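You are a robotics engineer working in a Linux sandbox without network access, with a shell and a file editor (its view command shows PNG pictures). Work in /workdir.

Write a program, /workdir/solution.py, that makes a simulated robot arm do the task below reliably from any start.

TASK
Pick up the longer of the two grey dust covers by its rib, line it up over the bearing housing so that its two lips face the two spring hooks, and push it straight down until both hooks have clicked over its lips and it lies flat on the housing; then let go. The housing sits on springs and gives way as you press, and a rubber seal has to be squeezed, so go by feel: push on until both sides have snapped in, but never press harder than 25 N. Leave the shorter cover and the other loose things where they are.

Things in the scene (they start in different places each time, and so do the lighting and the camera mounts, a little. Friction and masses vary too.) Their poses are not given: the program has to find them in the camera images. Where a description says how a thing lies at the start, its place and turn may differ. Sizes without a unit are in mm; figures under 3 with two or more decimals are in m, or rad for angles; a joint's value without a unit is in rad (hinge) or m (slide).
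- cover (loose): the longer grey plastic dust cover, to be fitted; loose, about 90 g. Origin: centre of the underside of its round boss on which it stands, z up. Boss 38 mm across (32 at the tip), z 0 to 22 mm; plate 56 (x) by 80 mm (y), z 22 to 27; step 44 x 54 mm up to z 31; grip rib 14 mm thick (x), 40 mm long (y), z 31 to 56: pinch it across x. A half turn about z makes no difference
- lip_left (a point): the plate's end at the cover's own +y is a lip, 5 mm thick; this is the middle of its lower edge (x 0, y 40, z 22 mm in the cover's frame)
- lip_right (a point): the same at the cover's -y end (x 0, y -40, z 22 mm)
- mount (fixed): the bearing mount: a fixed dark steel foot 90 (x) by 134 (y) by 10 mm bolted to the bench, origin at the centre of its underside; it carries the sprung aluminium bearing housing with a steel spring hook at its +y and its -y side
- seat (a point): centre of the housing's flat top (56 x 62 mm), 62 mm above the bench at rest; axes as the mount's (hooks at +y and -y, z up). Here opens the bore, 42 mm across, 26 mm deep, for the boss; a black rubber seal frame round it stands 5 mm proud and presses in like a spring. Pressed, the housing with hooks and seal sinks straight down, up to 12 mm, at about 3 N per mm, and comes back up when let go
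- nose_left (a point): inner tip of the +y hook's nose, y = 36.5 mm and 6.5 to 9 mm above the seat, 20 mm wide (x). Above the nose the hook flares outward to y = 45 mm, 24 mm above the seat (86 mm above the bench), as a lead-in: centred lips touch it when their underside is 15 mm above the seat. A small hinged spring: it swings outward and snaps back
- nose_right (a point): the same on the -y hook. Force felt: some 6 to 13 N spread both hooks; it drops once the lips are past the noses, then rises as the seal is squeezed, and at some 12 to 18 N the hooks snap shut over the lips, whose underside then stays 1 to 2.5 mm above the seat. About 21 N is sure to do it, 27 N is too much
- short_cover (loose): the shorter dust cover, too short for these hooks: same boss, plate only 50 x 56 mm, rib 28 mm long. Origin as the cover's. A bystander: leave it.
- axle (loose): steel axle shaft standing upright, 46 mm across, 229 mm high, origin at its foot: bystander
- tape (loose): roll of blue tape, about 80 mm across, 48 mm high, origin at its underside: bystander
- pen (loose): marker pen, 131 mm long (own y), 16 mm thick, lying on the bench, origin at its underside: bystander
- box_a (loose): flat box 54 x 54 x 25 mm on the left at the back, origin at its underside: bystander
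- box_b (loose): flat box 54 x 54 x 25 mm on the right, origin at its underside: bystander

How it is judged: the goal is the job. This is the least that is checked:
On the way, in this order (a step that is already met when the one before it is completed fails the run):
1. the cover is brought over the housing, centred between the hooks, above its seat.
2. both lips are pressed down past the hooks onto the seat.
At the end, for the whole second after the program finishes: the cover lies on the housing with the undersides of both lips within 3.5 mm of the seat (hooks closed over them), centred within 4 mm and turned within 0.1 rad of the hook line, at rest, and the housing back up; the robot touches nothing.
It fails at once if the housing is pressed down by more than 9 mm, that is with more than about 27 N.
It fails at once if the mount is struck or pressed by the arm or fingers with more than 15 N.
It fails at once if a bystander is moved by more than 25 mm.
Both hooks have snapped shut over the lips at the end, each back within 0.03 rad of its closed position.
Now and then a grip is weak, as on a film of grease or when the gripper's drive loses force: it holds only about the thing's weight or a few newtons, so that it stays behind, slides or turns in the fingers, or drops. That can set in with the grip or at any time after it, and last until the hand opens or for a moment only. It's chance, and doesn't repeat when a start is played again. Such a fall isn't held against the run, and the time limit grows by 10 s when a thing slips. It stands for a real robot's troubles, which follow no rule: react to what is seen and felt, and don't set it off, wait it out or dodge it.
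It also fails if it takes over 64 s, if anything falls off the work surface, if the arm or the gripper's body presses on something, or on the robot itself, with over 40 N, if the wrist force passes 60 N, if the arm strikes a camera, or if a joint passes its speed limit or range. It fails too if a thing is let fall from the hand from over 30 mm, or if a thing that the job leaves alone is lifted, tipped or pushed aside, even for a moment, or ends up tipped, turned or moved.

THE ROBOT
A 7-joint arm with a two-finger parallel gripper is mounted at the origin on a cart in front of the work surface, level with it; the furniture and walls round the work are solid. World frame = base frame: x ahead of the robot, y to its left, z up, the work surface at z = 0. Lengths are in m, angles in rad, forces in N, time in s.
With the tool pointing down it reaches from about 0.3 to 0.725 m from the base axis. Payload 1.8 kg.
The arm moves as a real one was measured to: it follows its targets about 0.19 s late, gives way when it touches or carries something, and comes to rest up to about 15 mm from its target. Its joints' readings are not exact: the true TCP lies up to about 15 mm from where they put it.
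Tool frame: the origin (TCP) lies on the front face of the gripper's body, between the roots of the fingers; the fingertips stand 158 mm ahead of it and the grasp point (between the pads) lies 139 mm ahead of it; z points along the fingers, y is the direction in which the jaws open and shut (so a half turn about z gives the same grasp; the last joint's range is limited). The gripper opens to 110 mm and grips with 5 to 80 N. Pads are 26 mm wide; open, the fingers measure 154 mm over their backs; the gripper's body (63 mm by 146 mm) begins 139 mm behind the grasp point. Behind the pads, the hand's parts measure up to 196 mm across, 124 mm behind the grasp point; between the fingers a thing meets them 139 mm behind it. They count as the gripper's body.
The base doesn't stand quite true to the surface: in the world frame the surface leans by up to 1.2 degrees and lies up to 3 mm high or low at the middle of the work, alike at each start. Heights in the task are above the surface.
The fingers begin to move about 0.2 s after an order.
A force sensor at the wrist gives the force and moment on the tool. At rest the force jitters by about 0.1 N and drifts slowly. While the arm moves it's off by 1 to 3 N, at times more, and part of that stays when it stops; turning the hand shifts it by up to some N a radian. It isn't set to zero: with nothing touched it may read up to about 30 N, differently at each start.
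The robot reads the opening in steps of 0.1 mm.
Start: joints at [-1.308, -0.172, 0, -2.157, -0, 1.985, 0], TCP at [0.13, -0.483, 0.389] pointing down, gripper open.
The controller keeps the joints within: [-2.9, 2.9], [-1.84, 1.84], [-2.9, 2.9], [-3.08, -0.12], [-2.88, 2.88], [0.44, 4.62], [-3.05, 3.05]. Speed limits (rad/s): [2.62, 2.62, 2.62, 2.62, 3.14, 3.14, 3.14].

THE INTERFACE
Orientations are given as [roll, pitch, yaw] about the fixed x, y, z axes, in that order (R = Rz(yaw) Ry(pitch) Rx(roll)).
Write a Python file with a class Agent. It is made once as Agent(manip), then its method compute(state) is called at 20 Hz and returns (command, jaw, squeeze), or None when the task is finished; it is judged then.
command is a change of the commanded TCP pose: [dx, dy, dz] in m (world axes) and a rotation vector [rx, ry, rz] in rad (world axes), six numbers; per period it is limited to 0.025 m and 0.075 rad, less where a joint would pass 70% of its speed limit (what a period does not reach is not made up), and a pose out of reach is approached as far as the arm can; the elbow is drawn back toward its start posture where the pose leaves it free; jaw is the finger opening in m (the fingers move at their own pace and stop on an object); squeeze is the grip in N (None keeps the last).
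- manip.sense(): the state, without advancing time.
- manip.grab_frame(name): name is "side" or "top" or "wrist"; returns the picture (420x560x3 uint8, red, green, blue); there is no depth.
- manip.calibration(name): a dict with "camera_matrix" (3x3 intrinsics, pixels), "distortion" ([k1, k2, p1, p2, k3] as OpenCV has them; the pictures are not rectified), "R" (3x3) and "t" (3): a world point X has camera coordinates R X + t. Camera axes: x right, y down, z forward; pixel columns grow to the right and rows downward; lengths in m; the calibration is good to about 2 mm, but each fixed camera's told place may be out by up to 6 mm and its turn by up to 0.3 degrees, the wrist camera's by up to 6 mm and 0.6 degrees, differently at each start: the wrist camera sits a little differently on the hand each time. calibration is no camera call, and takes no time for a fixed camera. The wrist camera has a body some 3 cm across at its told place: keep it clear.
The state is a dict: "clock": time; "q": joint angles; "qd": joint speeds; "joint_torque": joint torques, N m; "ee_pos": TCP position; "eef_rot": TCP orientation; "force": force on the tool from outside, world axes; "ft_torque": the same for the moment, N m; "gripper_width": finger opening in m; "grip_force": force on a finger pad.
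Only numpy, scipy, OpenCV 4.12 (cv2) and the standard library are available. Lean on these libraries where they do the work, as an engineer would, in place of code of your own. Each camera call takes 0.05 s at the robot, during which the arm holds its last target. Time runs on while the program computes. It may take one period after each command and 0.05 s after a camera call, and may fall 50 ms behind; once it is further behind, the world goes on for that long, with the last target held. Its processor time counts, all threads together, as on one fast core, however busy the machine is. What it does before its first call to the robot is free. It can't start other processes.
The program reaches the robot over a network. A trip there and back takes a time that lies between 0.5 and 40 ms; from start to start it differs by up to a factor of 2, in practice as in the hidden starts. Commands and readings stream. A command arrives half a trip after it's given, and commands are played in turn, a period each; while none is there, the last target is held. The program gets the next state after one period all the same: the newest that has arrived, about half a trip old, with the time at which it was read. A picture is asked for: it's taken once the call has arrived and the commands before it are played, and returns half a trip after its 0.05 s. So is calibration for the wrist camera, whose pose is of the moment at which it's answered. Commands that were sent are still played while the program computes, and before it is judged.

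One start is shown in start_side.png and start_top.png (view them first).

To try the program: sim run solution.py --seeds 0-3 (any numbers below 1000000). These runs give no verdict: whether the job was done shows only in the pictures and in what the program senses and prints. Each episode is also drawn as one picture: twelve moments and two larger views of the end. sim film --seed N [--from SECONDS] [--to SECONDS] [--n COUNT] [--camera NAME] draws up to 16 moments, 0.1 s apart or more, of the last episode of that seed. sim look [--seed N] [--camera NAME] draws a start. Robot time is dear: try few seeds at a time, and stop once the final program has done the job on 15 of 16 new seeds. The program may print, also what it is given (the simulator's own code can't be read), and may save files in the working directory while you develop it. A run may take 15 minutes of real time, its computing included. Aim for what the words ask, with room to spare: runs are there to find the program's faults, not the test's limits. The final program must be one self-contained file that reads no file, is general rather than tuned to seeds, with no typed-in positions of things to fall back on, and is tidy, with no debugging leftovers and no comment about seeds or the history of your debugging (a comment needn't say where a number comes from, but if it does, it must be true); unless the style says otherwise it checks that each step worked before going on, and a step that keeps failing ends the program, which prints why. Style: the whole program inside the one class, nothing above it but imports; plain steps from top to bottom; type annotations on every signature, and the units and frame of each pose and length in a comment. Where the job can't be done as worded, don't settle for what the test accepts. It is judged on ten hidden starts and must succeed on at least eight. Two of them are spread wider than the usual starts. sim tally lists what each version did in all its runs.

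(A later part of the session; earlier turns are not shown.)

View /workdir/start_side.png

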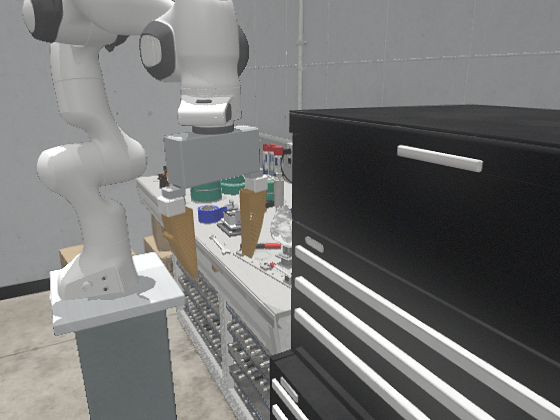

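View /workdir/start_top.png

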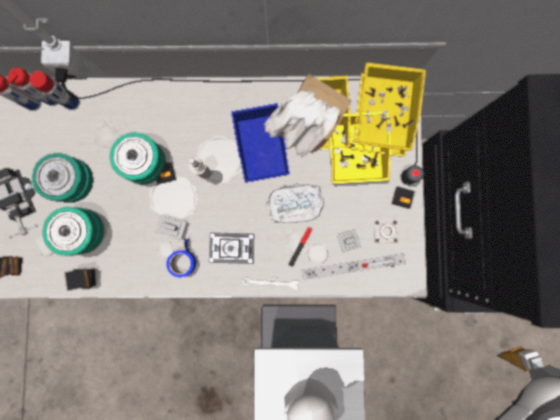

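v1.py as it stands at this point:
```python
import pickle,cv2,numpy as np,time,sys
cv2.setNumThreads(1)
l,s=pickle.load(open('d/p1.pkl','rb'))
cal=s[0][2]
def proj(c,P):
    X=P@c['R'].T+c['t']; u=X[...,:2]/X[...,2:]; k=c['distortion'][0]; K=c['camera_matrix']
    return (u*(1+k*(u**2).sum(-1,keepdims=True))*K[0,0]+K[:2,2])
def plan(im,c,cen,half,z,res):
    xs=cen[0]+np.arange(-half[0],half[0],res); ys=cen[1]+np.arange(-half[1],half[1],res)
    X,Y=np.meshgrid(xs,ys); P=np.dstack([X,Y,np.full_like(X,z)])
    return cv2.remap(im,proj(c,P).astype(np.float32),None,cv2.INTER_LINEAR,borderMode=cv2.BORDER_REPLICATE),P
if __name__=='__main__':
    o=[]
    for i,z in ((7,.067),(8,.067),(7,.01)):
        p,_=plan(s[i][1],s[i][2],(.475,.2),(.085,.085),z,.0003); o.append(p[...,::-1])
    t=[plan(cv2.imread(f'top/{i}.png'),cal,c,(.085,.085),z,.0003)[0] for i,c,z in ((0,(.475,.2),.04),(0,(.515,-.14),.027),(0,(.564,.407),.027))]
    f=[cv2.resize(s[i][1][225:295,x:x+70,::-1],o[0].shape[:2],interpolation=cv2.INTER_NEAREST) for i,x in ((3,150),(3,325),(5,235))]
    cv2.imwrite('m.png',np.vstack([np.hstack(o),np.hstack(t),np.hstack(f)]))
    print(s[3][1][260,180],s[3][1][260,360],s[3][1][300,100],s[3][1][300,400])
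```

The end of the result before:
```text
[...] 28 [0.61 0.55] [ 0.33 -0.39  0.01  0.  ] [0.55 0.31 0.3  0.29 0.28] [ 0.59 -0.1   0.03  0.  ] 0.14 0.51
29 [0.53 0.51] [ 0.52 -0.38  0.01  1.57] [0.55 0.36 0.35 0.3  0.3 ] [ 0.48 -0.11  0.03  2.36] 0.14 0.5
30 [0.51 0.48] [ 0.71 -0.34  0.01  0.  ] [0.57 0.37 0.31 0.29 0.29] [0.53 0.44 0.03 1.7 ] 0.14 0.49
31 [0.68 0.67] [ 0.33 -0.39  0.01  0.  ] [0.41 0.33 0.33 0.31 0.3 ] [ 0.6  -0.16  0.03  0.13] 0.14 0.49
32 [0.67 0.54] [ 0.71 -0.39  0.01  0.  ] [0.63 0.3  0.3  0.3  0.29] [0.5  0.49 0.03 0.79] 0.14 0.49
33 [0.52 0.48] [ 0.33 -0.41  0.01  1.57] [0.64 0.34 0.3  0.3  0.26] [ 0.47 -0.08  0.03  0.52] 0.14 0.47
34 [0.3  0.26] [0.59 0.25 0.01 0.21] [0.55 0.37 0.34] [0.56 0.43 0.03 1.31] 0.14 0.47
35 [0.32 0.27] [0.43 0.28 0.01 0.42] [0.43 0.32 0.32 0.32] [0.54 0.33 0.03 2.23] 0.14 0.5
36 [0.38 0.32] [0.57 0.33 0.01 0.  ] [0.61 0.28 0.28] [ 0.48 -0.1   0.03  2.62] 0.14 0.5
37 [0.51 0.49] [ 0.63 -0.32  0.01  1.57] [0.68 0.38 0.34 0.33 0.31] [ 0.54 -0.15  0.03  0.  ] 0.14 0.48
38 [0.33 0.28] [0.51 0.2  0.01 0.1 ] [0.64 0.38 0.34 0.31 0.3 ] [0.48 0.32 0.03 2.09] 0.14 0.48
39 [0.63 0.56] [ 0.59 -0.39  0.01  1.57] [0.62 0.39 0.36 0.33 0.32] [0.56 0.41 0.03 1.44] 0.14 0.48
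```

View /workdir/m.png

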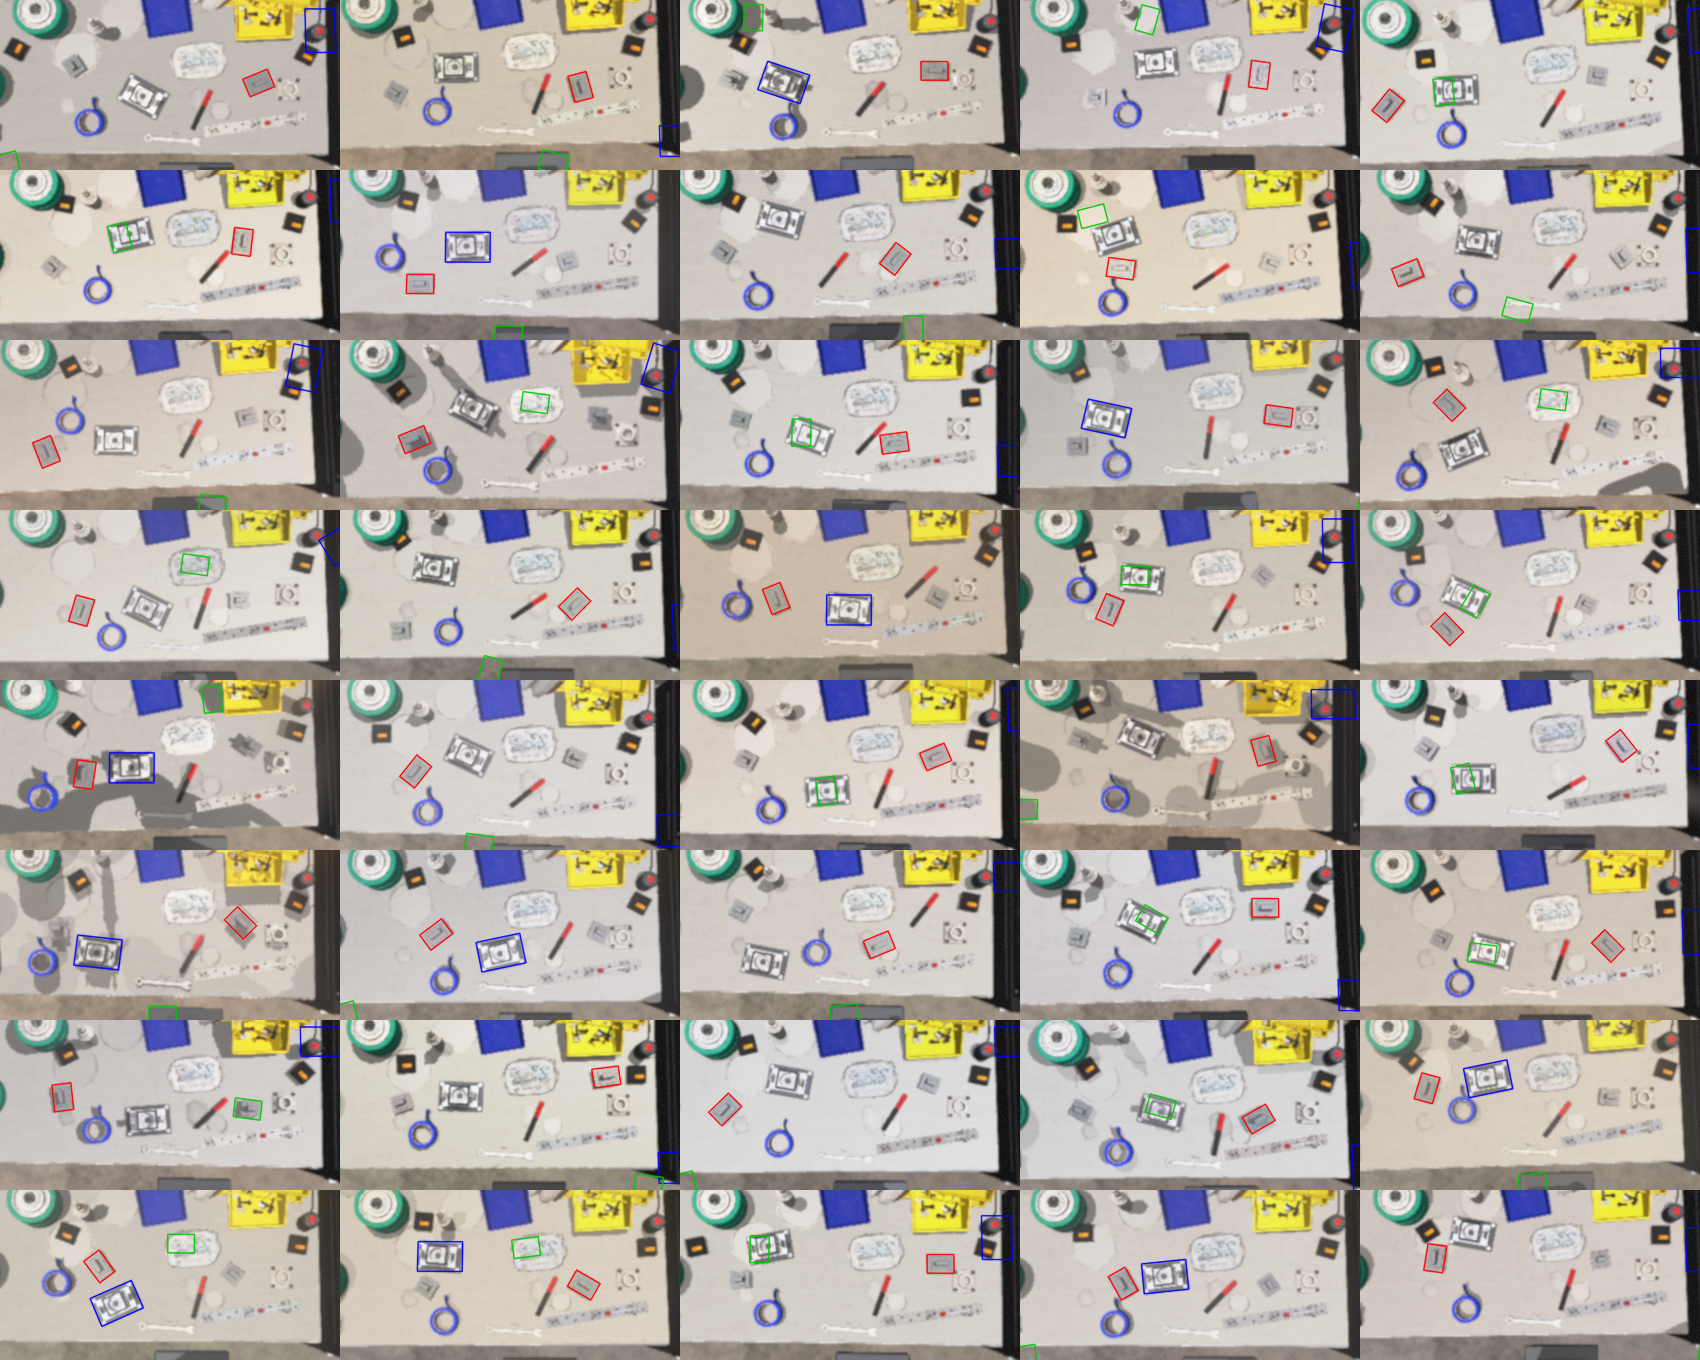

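```bash
cd /workdir; cat > solution.py <<'E'
from collections import deque
from collections.abc import Callable, Generator
from typing import Any

import cv2
import numpy as np
from scipy.optimize import least_squares
from scipy.spatial.transform import Rotation


class Agent:
    """Finds the long dust cover, picks it up by its rib and snaps it onto the housing.

    Lengths are in m, angles in rad, forces in N, times in s. "World" is the base frame as the
    joint readings give it. A pose is a 4x4 matrix from a thing's own frame to the world. The
    "hand" frame is the tool frame moved forward to between the fingertips; its "yaw" is the
    heading of its x axis, which runs along the rib and toward the wrist camera.
    """

    Steps = Generator[np.ndarray, None, Any]  # yields one command per period
    View = dict[str, np.ndarray]  # a picture with its camera model

    class Failure(Exception):
        """A step did not work; the message says why."""

    PERIOD = 0.05
    LAG_PERIODS = 4  # how late the arm follows its targets
    FINGER_LENGTH = 0.158  # TCP to fingertips, along tool z
    TIP_HALF_WIDTH = 0.0118  # fingertip, along hand x
    JAW_OPEN = 0.046
    SQUEEZE = 40.0
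    ROUTE = ((0.16, -0.30), (0.36, -0.10))  # world x, y: way from the parked pose round the tool chest

    PLATE = (0.056, 0.080)  # cover frame: size in x, y
    LIP_Z, PLATE_Z, GRIP_Z = 0.022, 0.027, 0.035  # cover frame: plate underside, top, fingertips
    FOOT = (0.090, 0.134)  # mount frame: size in x, y
    FOOT_Z, SEAT_Z, SEAL_Z, HOOK_Z = 0.010, 0.062, 0.067, 0.086  # mount frame: heights
    SEAL = (0.056, 0.060)  # mount frame: outer size of the seal in x, y
    SEAL_WIDTH = 0.004

    def __init__(self, manip: Any) -> None:
        cv2.setNumThreads(1)
        self.manip = manip
        self.read(manip.sense())
        self.jaw = self.state["gripper_width"]
        self.squeeze = self.SQUEEZE
        self.goal = np.append(self.hand[:3, 3], self.state["eef_rot"][2])  # hand x, y, z, yaw in world
        self.lean = np.zeros(3)  # hand's tilt from vertical, world rotation vector
        self.recent = deque([self.hand] * self.LAG_PERIODS, self.LAG_PERIODS)  # latest goal poses
        self.trim = np.zeros(6)  # world shift and turn added to the goal to overcome joint friction
        self.error = np.zeros(6)  # world shift and turn by which the hand misses its goal
        self.sent = self.hand @ self.pose([0, 0, -self.FINGER_LENGTH])  # commanded TCP pose
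        self.camera_shift = np.zeros(3)  # wrist camera frame: correction of its told place
        self.steps = self.job()

    def compute(self, state: dict[str, Any]) -> tuple[np.ndarray, float, float] | None:
        self.read(state)
        try:
            return next(self.steps), self.jaw, self.squeeze
        except StopIteration:
            return None
        except self.Failure as failure:
            self.say(f"giving up: {failure}")
            return None

    #JOB

    # ------------------------------------------------------------------ motion

    def read(self, state: dict[str, Any]) -> None:
        self.state = state
        tcp = self.pose(state["ee_pos"], Rotation.from_euler("xyz", state["eef_rot"]).as_rotvec())
        self.hand = tcp @ self.pose([0, 0, self.FINGER_LENGTH])

    def command(self, gain: float | np.ndarray = 0.0) -> np.ndarray:
        """One period's command toward the goal; gain (1/s, per world axis) winds out the error."""
        turn = Rotation.from_rotvec(self.lean) * Rotation.from_euler("xyz", [np.pi, 0, self.goal[3]])
        self.error = self.difference(self.recent[0], self.hand)
        self.recent.append(self.pose(self.goal[:3], turn.as_rotvec()))
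        limit = np.repeat([0.015, 0.06], 3)
        self.trim = np.clip(self.trim + gain * self.PERIOD * self.error, -limit, limit)
        wanted = self.pose(self.goal[:3] + self.trim[:3], (Rotation.from_rotvec(self.trim[3:]) * turn).as_rotvec())
        wanted = wanted @ self.pose([0, 0, -self.FINGER_LENGTH])
        step = self.difference(wanted, self.sent)
        self.sent = wanted
        return step

    def move(self, place: np.ndarray, yaw: float, speed: float = 0.3, gain: float = 0.0,
             stop: Callable[[], bool] | None = None) -> Steps:
        """Takes the hand straight to place (world) at a peak speed in m/s; False if stop() cut it short."""
        start, end = self.goal.copy(), np.append(place, yaw)
        distance, turn = np.linalg.norm((end - start)[:3]), abs(yaw - start[3])
        duration = max(1.5 * distance / speed, 1.5 * turn / 1.2, 2.2 * np.sqrt(distance), 0.2)
        for share in np.linspace(0, 1, int(duration / self.PERIOD) + 2)[1:]:
            if stop and stop():
                return False
            self.goal = start + (end - start) * share**2 * (3 - 2 * share)
            yield self.command(gain)
        return True

    def wait(self, duration: float, gain: float = 0.0) -> Steps:
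        for _ in range(round(duration / self.PERIOD)):
            yield self.command(gain)

    def settle(self, tolerance: float) -> Steps:
        """Waits until the hand rests within tolerance (m) of its goal; False if it does not get there."""
        yield from self.wait(0.2, 2.0)
        for _ in range(50):
            if np.abs(self.error[:3]).max() < tolerance and np.abs(self.error[3:]).max() < 8 * tolerance:
                return True
            yield self.command(3.0)
        return False

    def weigh(self) -> Steps:
        """The force and moment readings (world axes) averaged with the arm at rest."""
        readings = []
        for _ in range(6):
            yield self.command()
            readings.append(self.wrench())
        return np.mean(readings, axis=0)

    def wrench(self) -> np.ndarray:
        return np.concatenate([self.state["force"], self.state["ft_torque"]])

    def say(self, text: str) -> None:
        print(f"{self.state['clock']:5.1f} s  {text}")

    # ------------------------------------------------------------------ geometry

    @staticmethod
    def pose(place: Any, turn: Any = (0.0, 0.0, 0.0)) -> np.ndarray:
        """The pose with this position and rotation vector."""
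        matrix = np.eye(4)
        matrix[:3, :3] = Rotation.from_rotvec(turn).as_matrix()
        matrix[:3, 3] = place
        return matrix

    @staticmethod
    def difference(to: np.ndarray, start: np.ndarray) -> np.ndarray:
        """Shift and rotation vector, in world axes, from one pose to another."""
        turn = Rotation.from_matrix(to[:3, :3] @ start[:3, :3].T).as_rotvec()
        return np.concatenate([to[:3, 3] - start[:3, 3], turn])

    @staticmethod
    def apply(pose: np.ndarray, points: Any) -> np.ndarray:
        return np.asarray(points) @ pose[:3, :3].T + pose[:3, 3]

    @staticmethod
    def yaw_along(thing: np.ndarray, near: float) -> float:
        """The hand yaw along a thing's y axis that is nearest to a given yaw."""
        heading = np.arctan2(thing[1, 1], thing[0, 1])
        return float(heading + np.pi * np.round((near - heading) / np.pi))

    # ------------------------------------------------------------------ cameras

    def view(self, name: str) -> View:
        """Takes a picture. Its channels become log brightness and two log colour ratios,
        which shadows leave unchanged."""
        picture = self.manip.grab_frame(name)
        told = self.manip.calibration(name)
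        self.read(self.manip.sense())
        return self.make_view(picture, told, name == "wrist")

    def make_view(self, picture: np.ndarray, told: dict[str, Any], on_hand: bool) -> View:
        from_world = np.eye(4)
        from_world[:3, :3] = told["R"]
        from_world[:3, 3] = told["t"] + self.camera_shift * on_hand
        mixing = np.float32([[1 / 3, 1 / 3, 1 / 3], [-4, 0, 4], [-3, 6, -3]])
        return {"colours": cv2.transform(np.log(picture.astype(np.float32) + 5), mixing),
                "from_world": from_world, "matrix": np.asarray(told["camera_matrix"]),
                "distortion": np.asarray(told["distortion"]), "hand": self.hand}

    def project(self, view: View, points: np.ndarray) -> np.ndarray:
        """Pixels (column, row) of world points."""
        seen = self.apply(view["from_world"], points).reshape(-1, 3)
        pixels = cv2.projectPoints(seen, np.zeros(3), np.zeros(3), view["matrix"], view["distortion"])[0]
        return pixels.reshape(*points.shape[:-1], 2)

    def calibrate_wrist_camera(self, view: View) -> None:
        """Corrects the camera's place on the hand so that the fingertips' corners project where they appear."""
        half = self.state["gripper_width"] / 2
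        corners = self.apply(view["hand"], [[self.TIP_HALF_WIDTH, -half, 0], [self.TIP_HALF_WIDTH, half, 0]])
        orange = np.clip(-view["colours"][..., 1], 1.6, 2.8)
        rows, columns = np.nonzero(cv2.morphologyEx(np.uint8(orange > 2.2), cv2.MORPH_OPEN, np.ones((2, 2))))
        pixels = np.float32([columns, rows]).T
        found = []
        for expected, inward in zip(self.project(view, corners), (1, -1)):
            near = pixels[np.abs(pixels - expected).max(axis=1) < 25]
            if not len(near):
                raise self.Failure("the wrist camera does not show the fingertips")
            found.append(near[np.argmax(near @ [0.5 * inward, -1])])
        found = cv2.cornerSubPix(orange, np.float32(found), (5, 5), (1, 1), (cv2.TERM_CRITERIA_COUNT, 20, 0))
        to_world = view["from_world"][:3, :3]
        self.camera_shift = least_squares(
            lambda shift: (self.project(view, corners + shift @ to_world) - found).ravel(), np.zeros(3)).x
        if np.linalg.norm(self.camera_shift) > 0.015:
            raise self.Failure("the fingertips are not where the wrist camera should show them")

    # ------------------------------------------------------------------ coarse search

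    def search(self, view: View, centre: np.ndarray, reach: tuple[float, float], cell: float,
               scorer: Callable[[np.ndarray, float], np.ndarray]) -> list[tuple[float, np.ndarray]]:
        """Scores every place and turn on the level plane within reach (x, y) of centre (world).
        Returns the best few as (score, pose on that plane), best first."""
        x, y = np.meshgrid(np.arange(-reach[0], reach[0], cell), np.arange(-reach[1], reach[1], cell))
        grid = centre + np.dstack([x, y, np.zeros_like(x)])
        lookup = cv2.resize(np.float32(self.project(view, cv2.resize(grid, None, fx=0.25, fy=0.25))),
                            x.shape[::-1]) if False else np.float32(self.project(view, grid))
        plan = cv2.remap(view["colours"], lookup, None, cv2.INTER_LINEAR, borderMode=cv2.BORDER_REPLICATE)
        plan -= np.median(plan.reshape(-1, 3), axis=0)  # the bench's colour becomes zero
        size = np.array(x.shape[::-1])
        best, turns = np.zeros(x.shape, np.float32), np.zeros(x.shape)
        for degrees in np.arange(0, 180, 7.5):
            warp = cv2.getRotationMatrix2D(size / 2, degrees, 1)
            turned_size = np.abs(warp[:, :2]) @ size
            warp[:, 2] += (turned_size - size) / 2
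            scores = scorer(cv2.warpAffine(plan, warp, turned_size.astype(int)), cell)
            scores = cv2.warpAffine(scores, warp, size, flags=cv2.INTER_LINEAR | cv2.WARP_INVERSE_MAP)
            turns[scores > best] = np.radians(degrees)
            best = np.maximum(best, scores)
        hits = []
        for _ in range(8):
            _, score, _, (column, row) = cv2.minMaxLoc(best)
            hits.append((score, self.pose(grid[row, column], [0, 0, turns[row, column]])))
            cv2.circle(best, (column, row), int(0.04 / cell), 0, -1)
        return hits

    def cover_score(self, plan: np.ndarray, cell: float) -> np.ndarray:
        """High at an evenly grey, plate-sized patch whose four sides all set it off from the bench."""
        size = np.array(self.PLATE) / cell
        mean, variance = self.patch_colour(plan, 0.86 * size)
        unlike = self.weighted(variance, [8, 70, 70]) + self.weighted((mean - np.float32([-0.25, 0.25, 0]))**2, [1.5] * 3)
        plan = np.maximum(self.without_colourful(plan), np.float32([-0.2, -9, -9])) * np.float32([0.7, 1, 1])
        tint = self.box_mean(plan, 0.86 * size)
        tint /= np.sqrt(self.weighted(tint**2, [1, 1, 1]))[..., None] + 1e-3
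        sides = np.maximum([self.weighted(step * tint, [1, 1, 1]) for step in self.side_steps(plan, size, 0.004 / cell)], 0)
        return np.prod(sides / (sides + 0.1), axis=0)**0.25 * np.exp(-unlike / 2)

    def mount_score(self, plan: np.ndarray, cell: float) -> np.ndarray:
        """High at a foot-sized patch with a dark, bluish rim round a mix of bright and dark greys."""
        size = np.array(self.FOOT) / cell
        mean, variance = self.patch_colour(plan, 0.8 * size)
        unlike = self.weighted(variance, [0, 12, 12]) + self.weighted((mean - np.float32([-0.25, 0.25, 0]))**2, [2] * 3)
        steel = self.weighted(self.without_colourful(plan), [-0.5, 1, 0])
        sides = np.maximum(self.side_steps(steel, size, 0.005 / cell), 0)
        mixed = np.abs(variance[..., 0]) / (np.abs(variance[..., 0]) + 0.02)
        return np.prod(sides / (sides + 0.3), axis=0)**0.25 * mixed * np.exp(-unlike / 2)

    def side_steps(self, plan: np.ndarray, size: np.ndarray, band: float) -> list[np.ndarray]:
        """Inside minus outside colour at each side of a rectangle centred on each cell; sizes in cells."""
        steps = []
        for axis in np.eye(2):
            strips = self.box_mean(plan, 1.4 * band * axis + 0.9 * size * (1 - axis))
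            for outward in (axis, -axis):
                inside, outside = (cv2.warpAffine(strips, np.column_stack([np.eye(2), -outward * (size / 2 + offset)]),
                                                  plan.shape[1::-1]) for offset in (-band, band))
                steps.append(inside - outside)
        return steps

    def patch_colour(self, plan: np.ndarray, size: np.ndarray) -> tuple[np.ndarray, np.ndarray]:
        mean = self.box_mean(plan, size)
        return mean, self.box_mean(plan**2, size) - mean**2

    def without_colourful(self, plan: np.ndarray) -> np.ndarray:
        return plan * (cv2.dilate(self.weighted(plan**2, [0, 1, 1]), np.ones((3, 3))) < 1.0)[..., None]

    @staticmethod
    def box_mean(plan: np.ndarray, size: np.ndarray) -> np.ndarray:
        return cv2.blur(plan, (size // 2 * 2 + 1).astype(int))

    @staticmethod
    def weighted(plan: np.ndarray, weights: list[float]) -> np.ndarray:
        return cv2.transform(plan, np.float32([weights]))

    # ------------------------------------------------------------------ fine fit

    @staticmethod
    def outline(size: Any, top: float, bottom: float, eye: np.ndarray, piece: float = 0.012) -> np.ndarray:
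        """The silhouette, seen from eye, of a slab centred on its frame's z axis. Returns short
        pieces as rows of (middle, half extent, outward normal), all in the slab's frame."""
        pieces, half = [], np.append(size, 0) / 2
        for outward in np.array([[1.0, 0, 0], [0, 1, 0], [-1, 0, 0], [0, -1, 0]]):
            along = np.cross([0, 0, 1], outward)
            middle = outward * half + [0, 0, bottom if eye @ outward > half @ np.abs(outward) else top]
            span = half @ np.abs(along) - 0.003
            count = round(2 * span / piece)
            for offset in (np.arange(count) + 0.5) * 2 * span / count - span:
                pieces.append([middle + offset * along, along * span / count, outward])
        return np.array(pieces)

    def find_edges(self, view: View, pose: np.ndarray, pieces: np.ndarray,
                   reach: float) -> tuple[np.ndarray, np.ndarray, np.ndarray]:
        """Looks across each piece, up to reach pixels, for a step in colour. Returns the steps' pixels,
        the directions across, and the steps' strengths (nan where a finger is in the way)."""
        along = np.linspace(-1, 1, 15)[:, None]
        lines = self.project(view, self.apply(pose, pieces[:, None, 0] + along * pieces[:, None, 1]))
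        across = (lines[:, -1] - lines[:, 0]) @ [[0, 1], [-1, 0]]
        across /= np.linalg.norm(across, axis=1, keepdims=True)
        offsets = np.arange(-reach - 1, reach + 1.1, 0.25)
        lookup = np.float32(lines[:, :, None] + offsets[:, None] * across[:, None, None])
        samples = cv2.remap(view["colours"], lookup.reshape(-1, len(offsets), 2), None, cv2.INTER_LINEAR,
                            borderValue=(0, -9, 0)).reshape(*lookup.shape[:3], 3)
        steps = samples[:, :, 8:] - samples[:, :, :-8]
        steps[..., 0] = np.arcsinh(steps[..., 0] / 0.1) * 0.1  # keeps shadow edges from outweighing the rest
        strength = np.linalg.norm(steps.mean(axis=1), axis=-1)
        offsets = offsets[4:-4]
        peak = offsets[np.argmax(strength * (1 - 0.3 * (offsets / reach)**2), axis=1)]
        weights = np.maximum(strength - 0.6 * strength.max(axis=1, keepdims=True), 1e-9)
        weights *= np.abs(offsets - peak[:, None]) <= 1.25
        centre = weights @ offsets / weights.sum(axis=1)
        hidden = samples[..., 1].min(axis=(1, 2)) < -2.2
        return lines[:, 7] + centre[:, None] * across, across, np.where(hidden, np.nan, strength.max(axis=1))

    def fit(self, view: View, pose: np.ndarray, pieces: np.ndarray, free: list[int],
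            reaches: tuple[float, ...] = (7, 4, 2.5)) -> tuple[np.ndarray, float]:
        """Moves a pose until its outline lies on the picture's edges. free lists the motions allowed:
        0-2 along and 3-5 about its own axes. Also returns the share of the visible outline that fits."""
        def moved(amounts: np.ndarray) -> np.ndarray:
            motion = np.zeros(6)
            motion[free] = amounts
            return pose @ self.pose(motion[:3], motion[3:])

        def misses(amounts: np.ndarray) -> np.ndarray:
            pixels = self.project(view, self.apply(moved(amounts), pieces[:, 0]))
            return np.sum((pixels - edges) * across, axis=1)[strength > 0.06]

        for reach in reaches:
            edges, across, strength = self.find_edges(view, pose, pieces, reach)
            if np.sum(strength > 0.06) < len(free) + 2:
                return pose, 0.0
            result = least_squares(misses, np.zeros(len(free)), loss="cauchy", f_scale=reach / 6,
                                   x_scale=np.repeat([0.001, 0.02], 3)[free], max_nfev=15)
            pose = moved(result.x)
        return pose, float(np.sum(np.abs(result.fun) < 0.9) / np.sum(np.isfinite(strength)))

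    def eye(self, view: View, pose: np.ndarray) -> np.ndarray:
        """The camera's place in a thing's frame."""
        return np.linalg.inv(view["from_world"] @ pose)[:3, 3]

    def cover_outline(self, view: View, pose: np.ndarray) -> np.ndarray:
        return self.outline(self.PLATE, self.PLATE_Z, self.LIP_Z, self.eye(view, pose))

    def foot_outline(self, view: View, pose: np.ndarray) -> np.ndarray:
        return self.outline(self.FOOT, self.FOOT_Z, 0, self.eye(view, pose))
E
cat > t1.py <<'E'
import pickle,cv2,numpy as np,time,sys
from solution import Agent
np.set_printoptions(precision=4,suppress=True,linewidth=200)
l,s=pickle.load(open('d/p1.pkl','rb'))
A=Agent.__new__(Agent); A.camera_shift=np.zeros(3)
def V(sh): A.read(sh[3]); return A.make_view(sh[1],sh[2],sh[0]=='wrist')
def show(im,v,pose,pieces,c,half=75,k=4):
    c=A.project(v,c[None])[0].astype(int); c=np.clip(c,half,[560-half,420-half]); o=c-half
    b=cv2.resize(np.ascontiguousarray(im[o[1]:o[1]+2*half,o[0]:o[0]+2*half,::-1]),None,fx=k,fy=k,interpolation=cv2.INTER_CUBIC)
    b=cv2.convertScaleAbs(b,alpha=1.5)
    for q in A.project(v,A.apply(pose,pieces[:,0])): cv2.circle(b,np.int32(((q-o+.5)*k-.5)*16),24,(0,0,255),-1,cv2.LINE_AA,4)
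    return b
if __name__=='__main__':
  for i in (1,2,3,4,6,7,8):
    A.camera_shift=np.zeros(3); v=V(s[i]); A.calibrate_wrist_camera(v); print(i,A.camera_shift)
  o=[]
  for i in (2,3,4,5):
    v=V(s[i]); t=time.time(); h=A.search(v,np.array([.515,-.14,.027]),(.09,.09),.002,A.cover_score); p=h[0][1]@A.pose([0,0,-.027]); t1=time.time()
    q,f=A.fit(v,p,A.cover_outline(v,p),[0,1,2,5]); print(h[0][0],h[1][0],p[:3,3],q[:3,3],A.yaw_along(q,0),f,t1-t,time.time()-t1)
    o.append(show(s[i][1],v,q,A.cover_outline(v,q),q[:3,3]+[0,0,.03]))
  for i in (6,7,8):
    v=V(s[i]); h=A.search(v,np.array([.475,.2,.01]),(.12,.12),.002,A.mount_score); p=h[0][1]@A.pose([0,0,-.01])
    q,f=A.fit(v,p,A.foot_outline(v,p),[0,1,2,5]); print(h[0][0],h[1][0],p[:3,3],q[:3,3],A.yaw_along(q,0),f)
    pcs=[A.foot_outline(v,q)]
    for size in ((.056,.060),(.047,.052)):
        pc=A.outline(size,.067,.067,A.eye(v,q)); pcs.append(pc)
        e,ac,st=A.find_edges(v,q,pc,2.5)
        m=A.project(v,A.apply(q,pc[:,0])); n=A.project(v,A.apply(q,pc[:,0]+.001*pc[:,2]))-m
        print('  ',(((e-m)*ac).sum(1)/(n*ac).sum(1)).round(1))
    o.append(show(s[i][1],v,q,np.vstack(pcs),q[:3,3]+[0,0,.03]))
  o.append(o[0]*0); cv2.imwrite('m.png',np.vstack([np.hstack(o[:4]),np.hstack(o[4:])]))
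  for i in range(40):
    v=A.make_view(cv2.imread(f'top/{i}.png')[...,::-1],s[0][2],False); t=time.time()
    m=A.search(v,np.array([.52,.15,.01]),(.24,.5),.004,A.mount_score); t1=time.time()
    print(i,np.round([x[0] for x in m[:3]],2),m[0][1][:2,3],m[1][1][:2,3],t1-t)
E
python3 t1.py
```

View /workdir/m.png

```text
1 [ 0.001   0.0031 -0.0067]
2 [ 0.0014  0.0031 -0.007 ]
3 [ 0.0011  0.0032 -0.0054]
4 [ 0.0012  0.003  -0.0074]
6 [ 0.0014  0.0032 -0.0071]
7 [ 0.001   0.0031 -0.0056]
8 [ 0.0014  0.0033 -0.0068]
0.4896792471408844 0.2531755268573761 [ 0.521 -0.154  0.   ] [ 0.5214 -0.1539  0.0021] -1.1993464640536935 1.0 0.10002565383911133 0.02032470703125
0.47458189725875854 0.25477442145347595 [ 0.519 -0.15   0.   ] [ 0.5204 -0.1504  0.0021] -1.1991182629980917 1.0 0.08877873420715332 0.012695074081420898
0.512048602104187 0.30776792764663696 [ 0.519 -0.15   0.   ] [ 0.5195 -0.1497  0.0023] -1.1954025019911974 0.9444444444444444 0.06457757949829102 0.01240849494934082
0.6617622375488281 0.3430720567703247 [ 0.521 -0.15   0.   ] [ 0.521  -0.15    0.0033] -1.1995595414967712 1.0 0.06508088111877441 0.011915922164916992
0.45700693130493164 0.2608100175857544 [0.489 0.198 0.   ] [ 0.4888  0.1967 -0.0027] 1.094906097622232 1.0
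   [ 2.2 -1.9  2.2  2.1  0.3  0.3  0.1  0.1  2.2  2.1  2.3  2.3 -0.2 -0.2 -0.5 -0.4]
   [ 2.1  2.1  2.1  2.  -0.1 -0.2 -0.2  1.2 -2.2 -2.2  1.2 -1.1 -1.2 -1.5]
0.4624384641647339 0.27803245186805725 [0.489 0.2   0.   ] [ 0.4881  0.1984 -0.0012] 1.0982959046201772 0.9166666666666666
   [ 1.7  1.7 -1.5 -1.5  0.   0.1 -0.1 -0.1 -2.  -2.  -2.  -2.   0.  -0.1 -0.1 -0.4]
   [ 1.8  1.9  1.9  1.8 -0.2 -0.4 -0.4  1.7  1.6  1.5  1.4 -1.2 -1.3 -1.5]
0.4236280620098114 0.2200177013874054 [0.487 0.2   0.   ] [ 0.4873  0.198  -0.0028] 1.0991767888710613 0.9722222222222222
   [ 1.8 -1.6 -1.5  1.7  0.1  0.1 -0.  -0.2 -1.9 -1.9 -2.  -2.   0.5  0.7  0.6  0. ]
   [ 1.8  1.9  1.9  1.9 -0.6 -0.7 -0.8  1.5  1.5  1.6  1.7 -0.9 -1.  -1.3]
0 [0.31 0.14 0.11] [0.476 0.202] [0.352 0.586] 0.15430402755737305
1 [0.43 0.22 0.2 ] [0.564 0.286] [ 0.516 -0.294] 0.1570148468017578
2 [0.4  0.26 0.2 ] [0.52  0.326] [ 0.388 -0.342] 0.15611910820007324
3 [0.34 0.24 0.15] [0.576 0.226] [ 0.388 -0.342] 0.15338563919067383
4 [0.37 0.23 0.2 ] [0.492 0.346] [ 0.36  -0.338] 0.16163015365600586
5 [0.33 0.23 0.21] [0.572 0.242] [ 0.464 -0.286] 0.16335129737854004
6 [0.32 0.18 0.14] [0.536 0.25 ] [ 0.364 -0.338] 0.16749954223632812
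7 [0.37 0.18 0.18] [0.616 0.334] [0.348 0.01 ] 0.15749573707580566
8 [0.32 0.23 0.21] [0.568 0.346] [ 0.54  -0.294] 0.18367409706115723
9 [0.43 0.18 0.16] [0.548 0.278] [ 0.368 -0.342] 0.21787309646606445
10 [0.33 0.23 0.21] [0.464 0.286] [ 0.472 -0.282] 0.19606757164001465
11 [0.37 0.19 0.17] [0.556 0.234] [ 0.332 -0.334] 0.16772174835205078
12 [0.28 0.19 0.19] [0.48  0.242] [ 0.592 -0.306] 0.1592721939086914
13 [0.3  0.13 0.12] [0.528 0.374] [0.288 0.066] 0.15152764320373535
14 [0.42 0.18 0.18] [0.436 0.322] [ 0.36  -0.346] 0.16100406646728516
15 [0.26 0.08 0.08] [0.472 0.19 ] [ 0.364 -0.31 ] 0.1632225513458252
16 [0.38 0.21 0.2 ] [0.588 0.346] [ 0.38  -0.342] 0.1576557159423828
17 [0.33 0.2  0.19] [0.468 0.126] [ 0.348 -0.018] 0.15632343292236328
18 [0.38 0.23 0.15] [0.56  0.266] [ 0.368 -0.342] 0.16536331176757812
19 [0.28 0.19 0.19] [0.504 0.318] [ 0.38  -0.326] 0.15476107597351074
20 [0.38 0.22 0.21] [0.504 0.238] [ 0.376 -0.334] 0.15545940399169922
21 [0.28 0.23 0.18] [0.54  0.246] [ 0.464 -0.274] 0.15608453750610352
22 [0.38 0.23 0.19] [0.432 0.19 ] [ 0.352 -0.33 ] 0.15784120559692383
23 [0.37 0.19 0.18] [0.592 0.27 ] [0.572 0.222] 0.15231919288635254
24 [0.4  0.16 0.15] [0.468 0.29 ] [0.468 0.334] 0.15476298332214355
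25 [0.33 0.19 0.16] [0.456 0.338] [ 0.36 -0.33] 0.16089773178100586
26 [0.31 0.2  0.17] [0.456 0.15 ] [ 0.364 -0.326] 0.15590596199035645
27 [0.36 0.19 0.17] [0.432 0.378] [ 0.552 -0.27 ] 0.16559815406799316
28 [0.33 0.2  0.18] [0.552 0.27 ] [ 0.532 -0.278] 0.15432476997375488
29 [0.29 0.25 0.2 ] [0.46  0.242] [ 0.356 -0.342] 0.15639472007751465
30 [0.33 0.24 0.2 ] [0.464 0.19 ] [ 0.372 -0.338] 0.16594529151916504
31 [0.45 0.23 0.22] [0.536 0.27 ] [ 0.536 -0.286] 0.160355806350708
32 [0.32 0.2  0.16] [0.58  0.306] [ 0.532 -0.286] 0.18329358100891113
33 [0.3  0.13 0.13] [0.488 0.21 ] [0.68  0.374] 0.18246960639953613
34 [0.29 0.2  0.16] [0.588 0.25 ] [ 0.352 -0.018] 0.2274024486541748
35 [0.29 0.21 0.19] [0.424 0.282] [0.68 0.39] 0.19202256202697754
36 [0.38 0.15 0.14] [0.564 0.334] [0.608 0.334] 0.17499232292175293
37 [0.37 0.2  0.19] [0.592 0.366] [ 0.356 -0.33 ] 0.19340848922729492
38 [0.34 0.15 0.09] [0.504 0.198] [0.5   0.262] 0.17620539665222168
39 [0.38 0.2  0.18] [0.636 0.298] [ 0.348 -0.03 ] 0.15963053703308105
```

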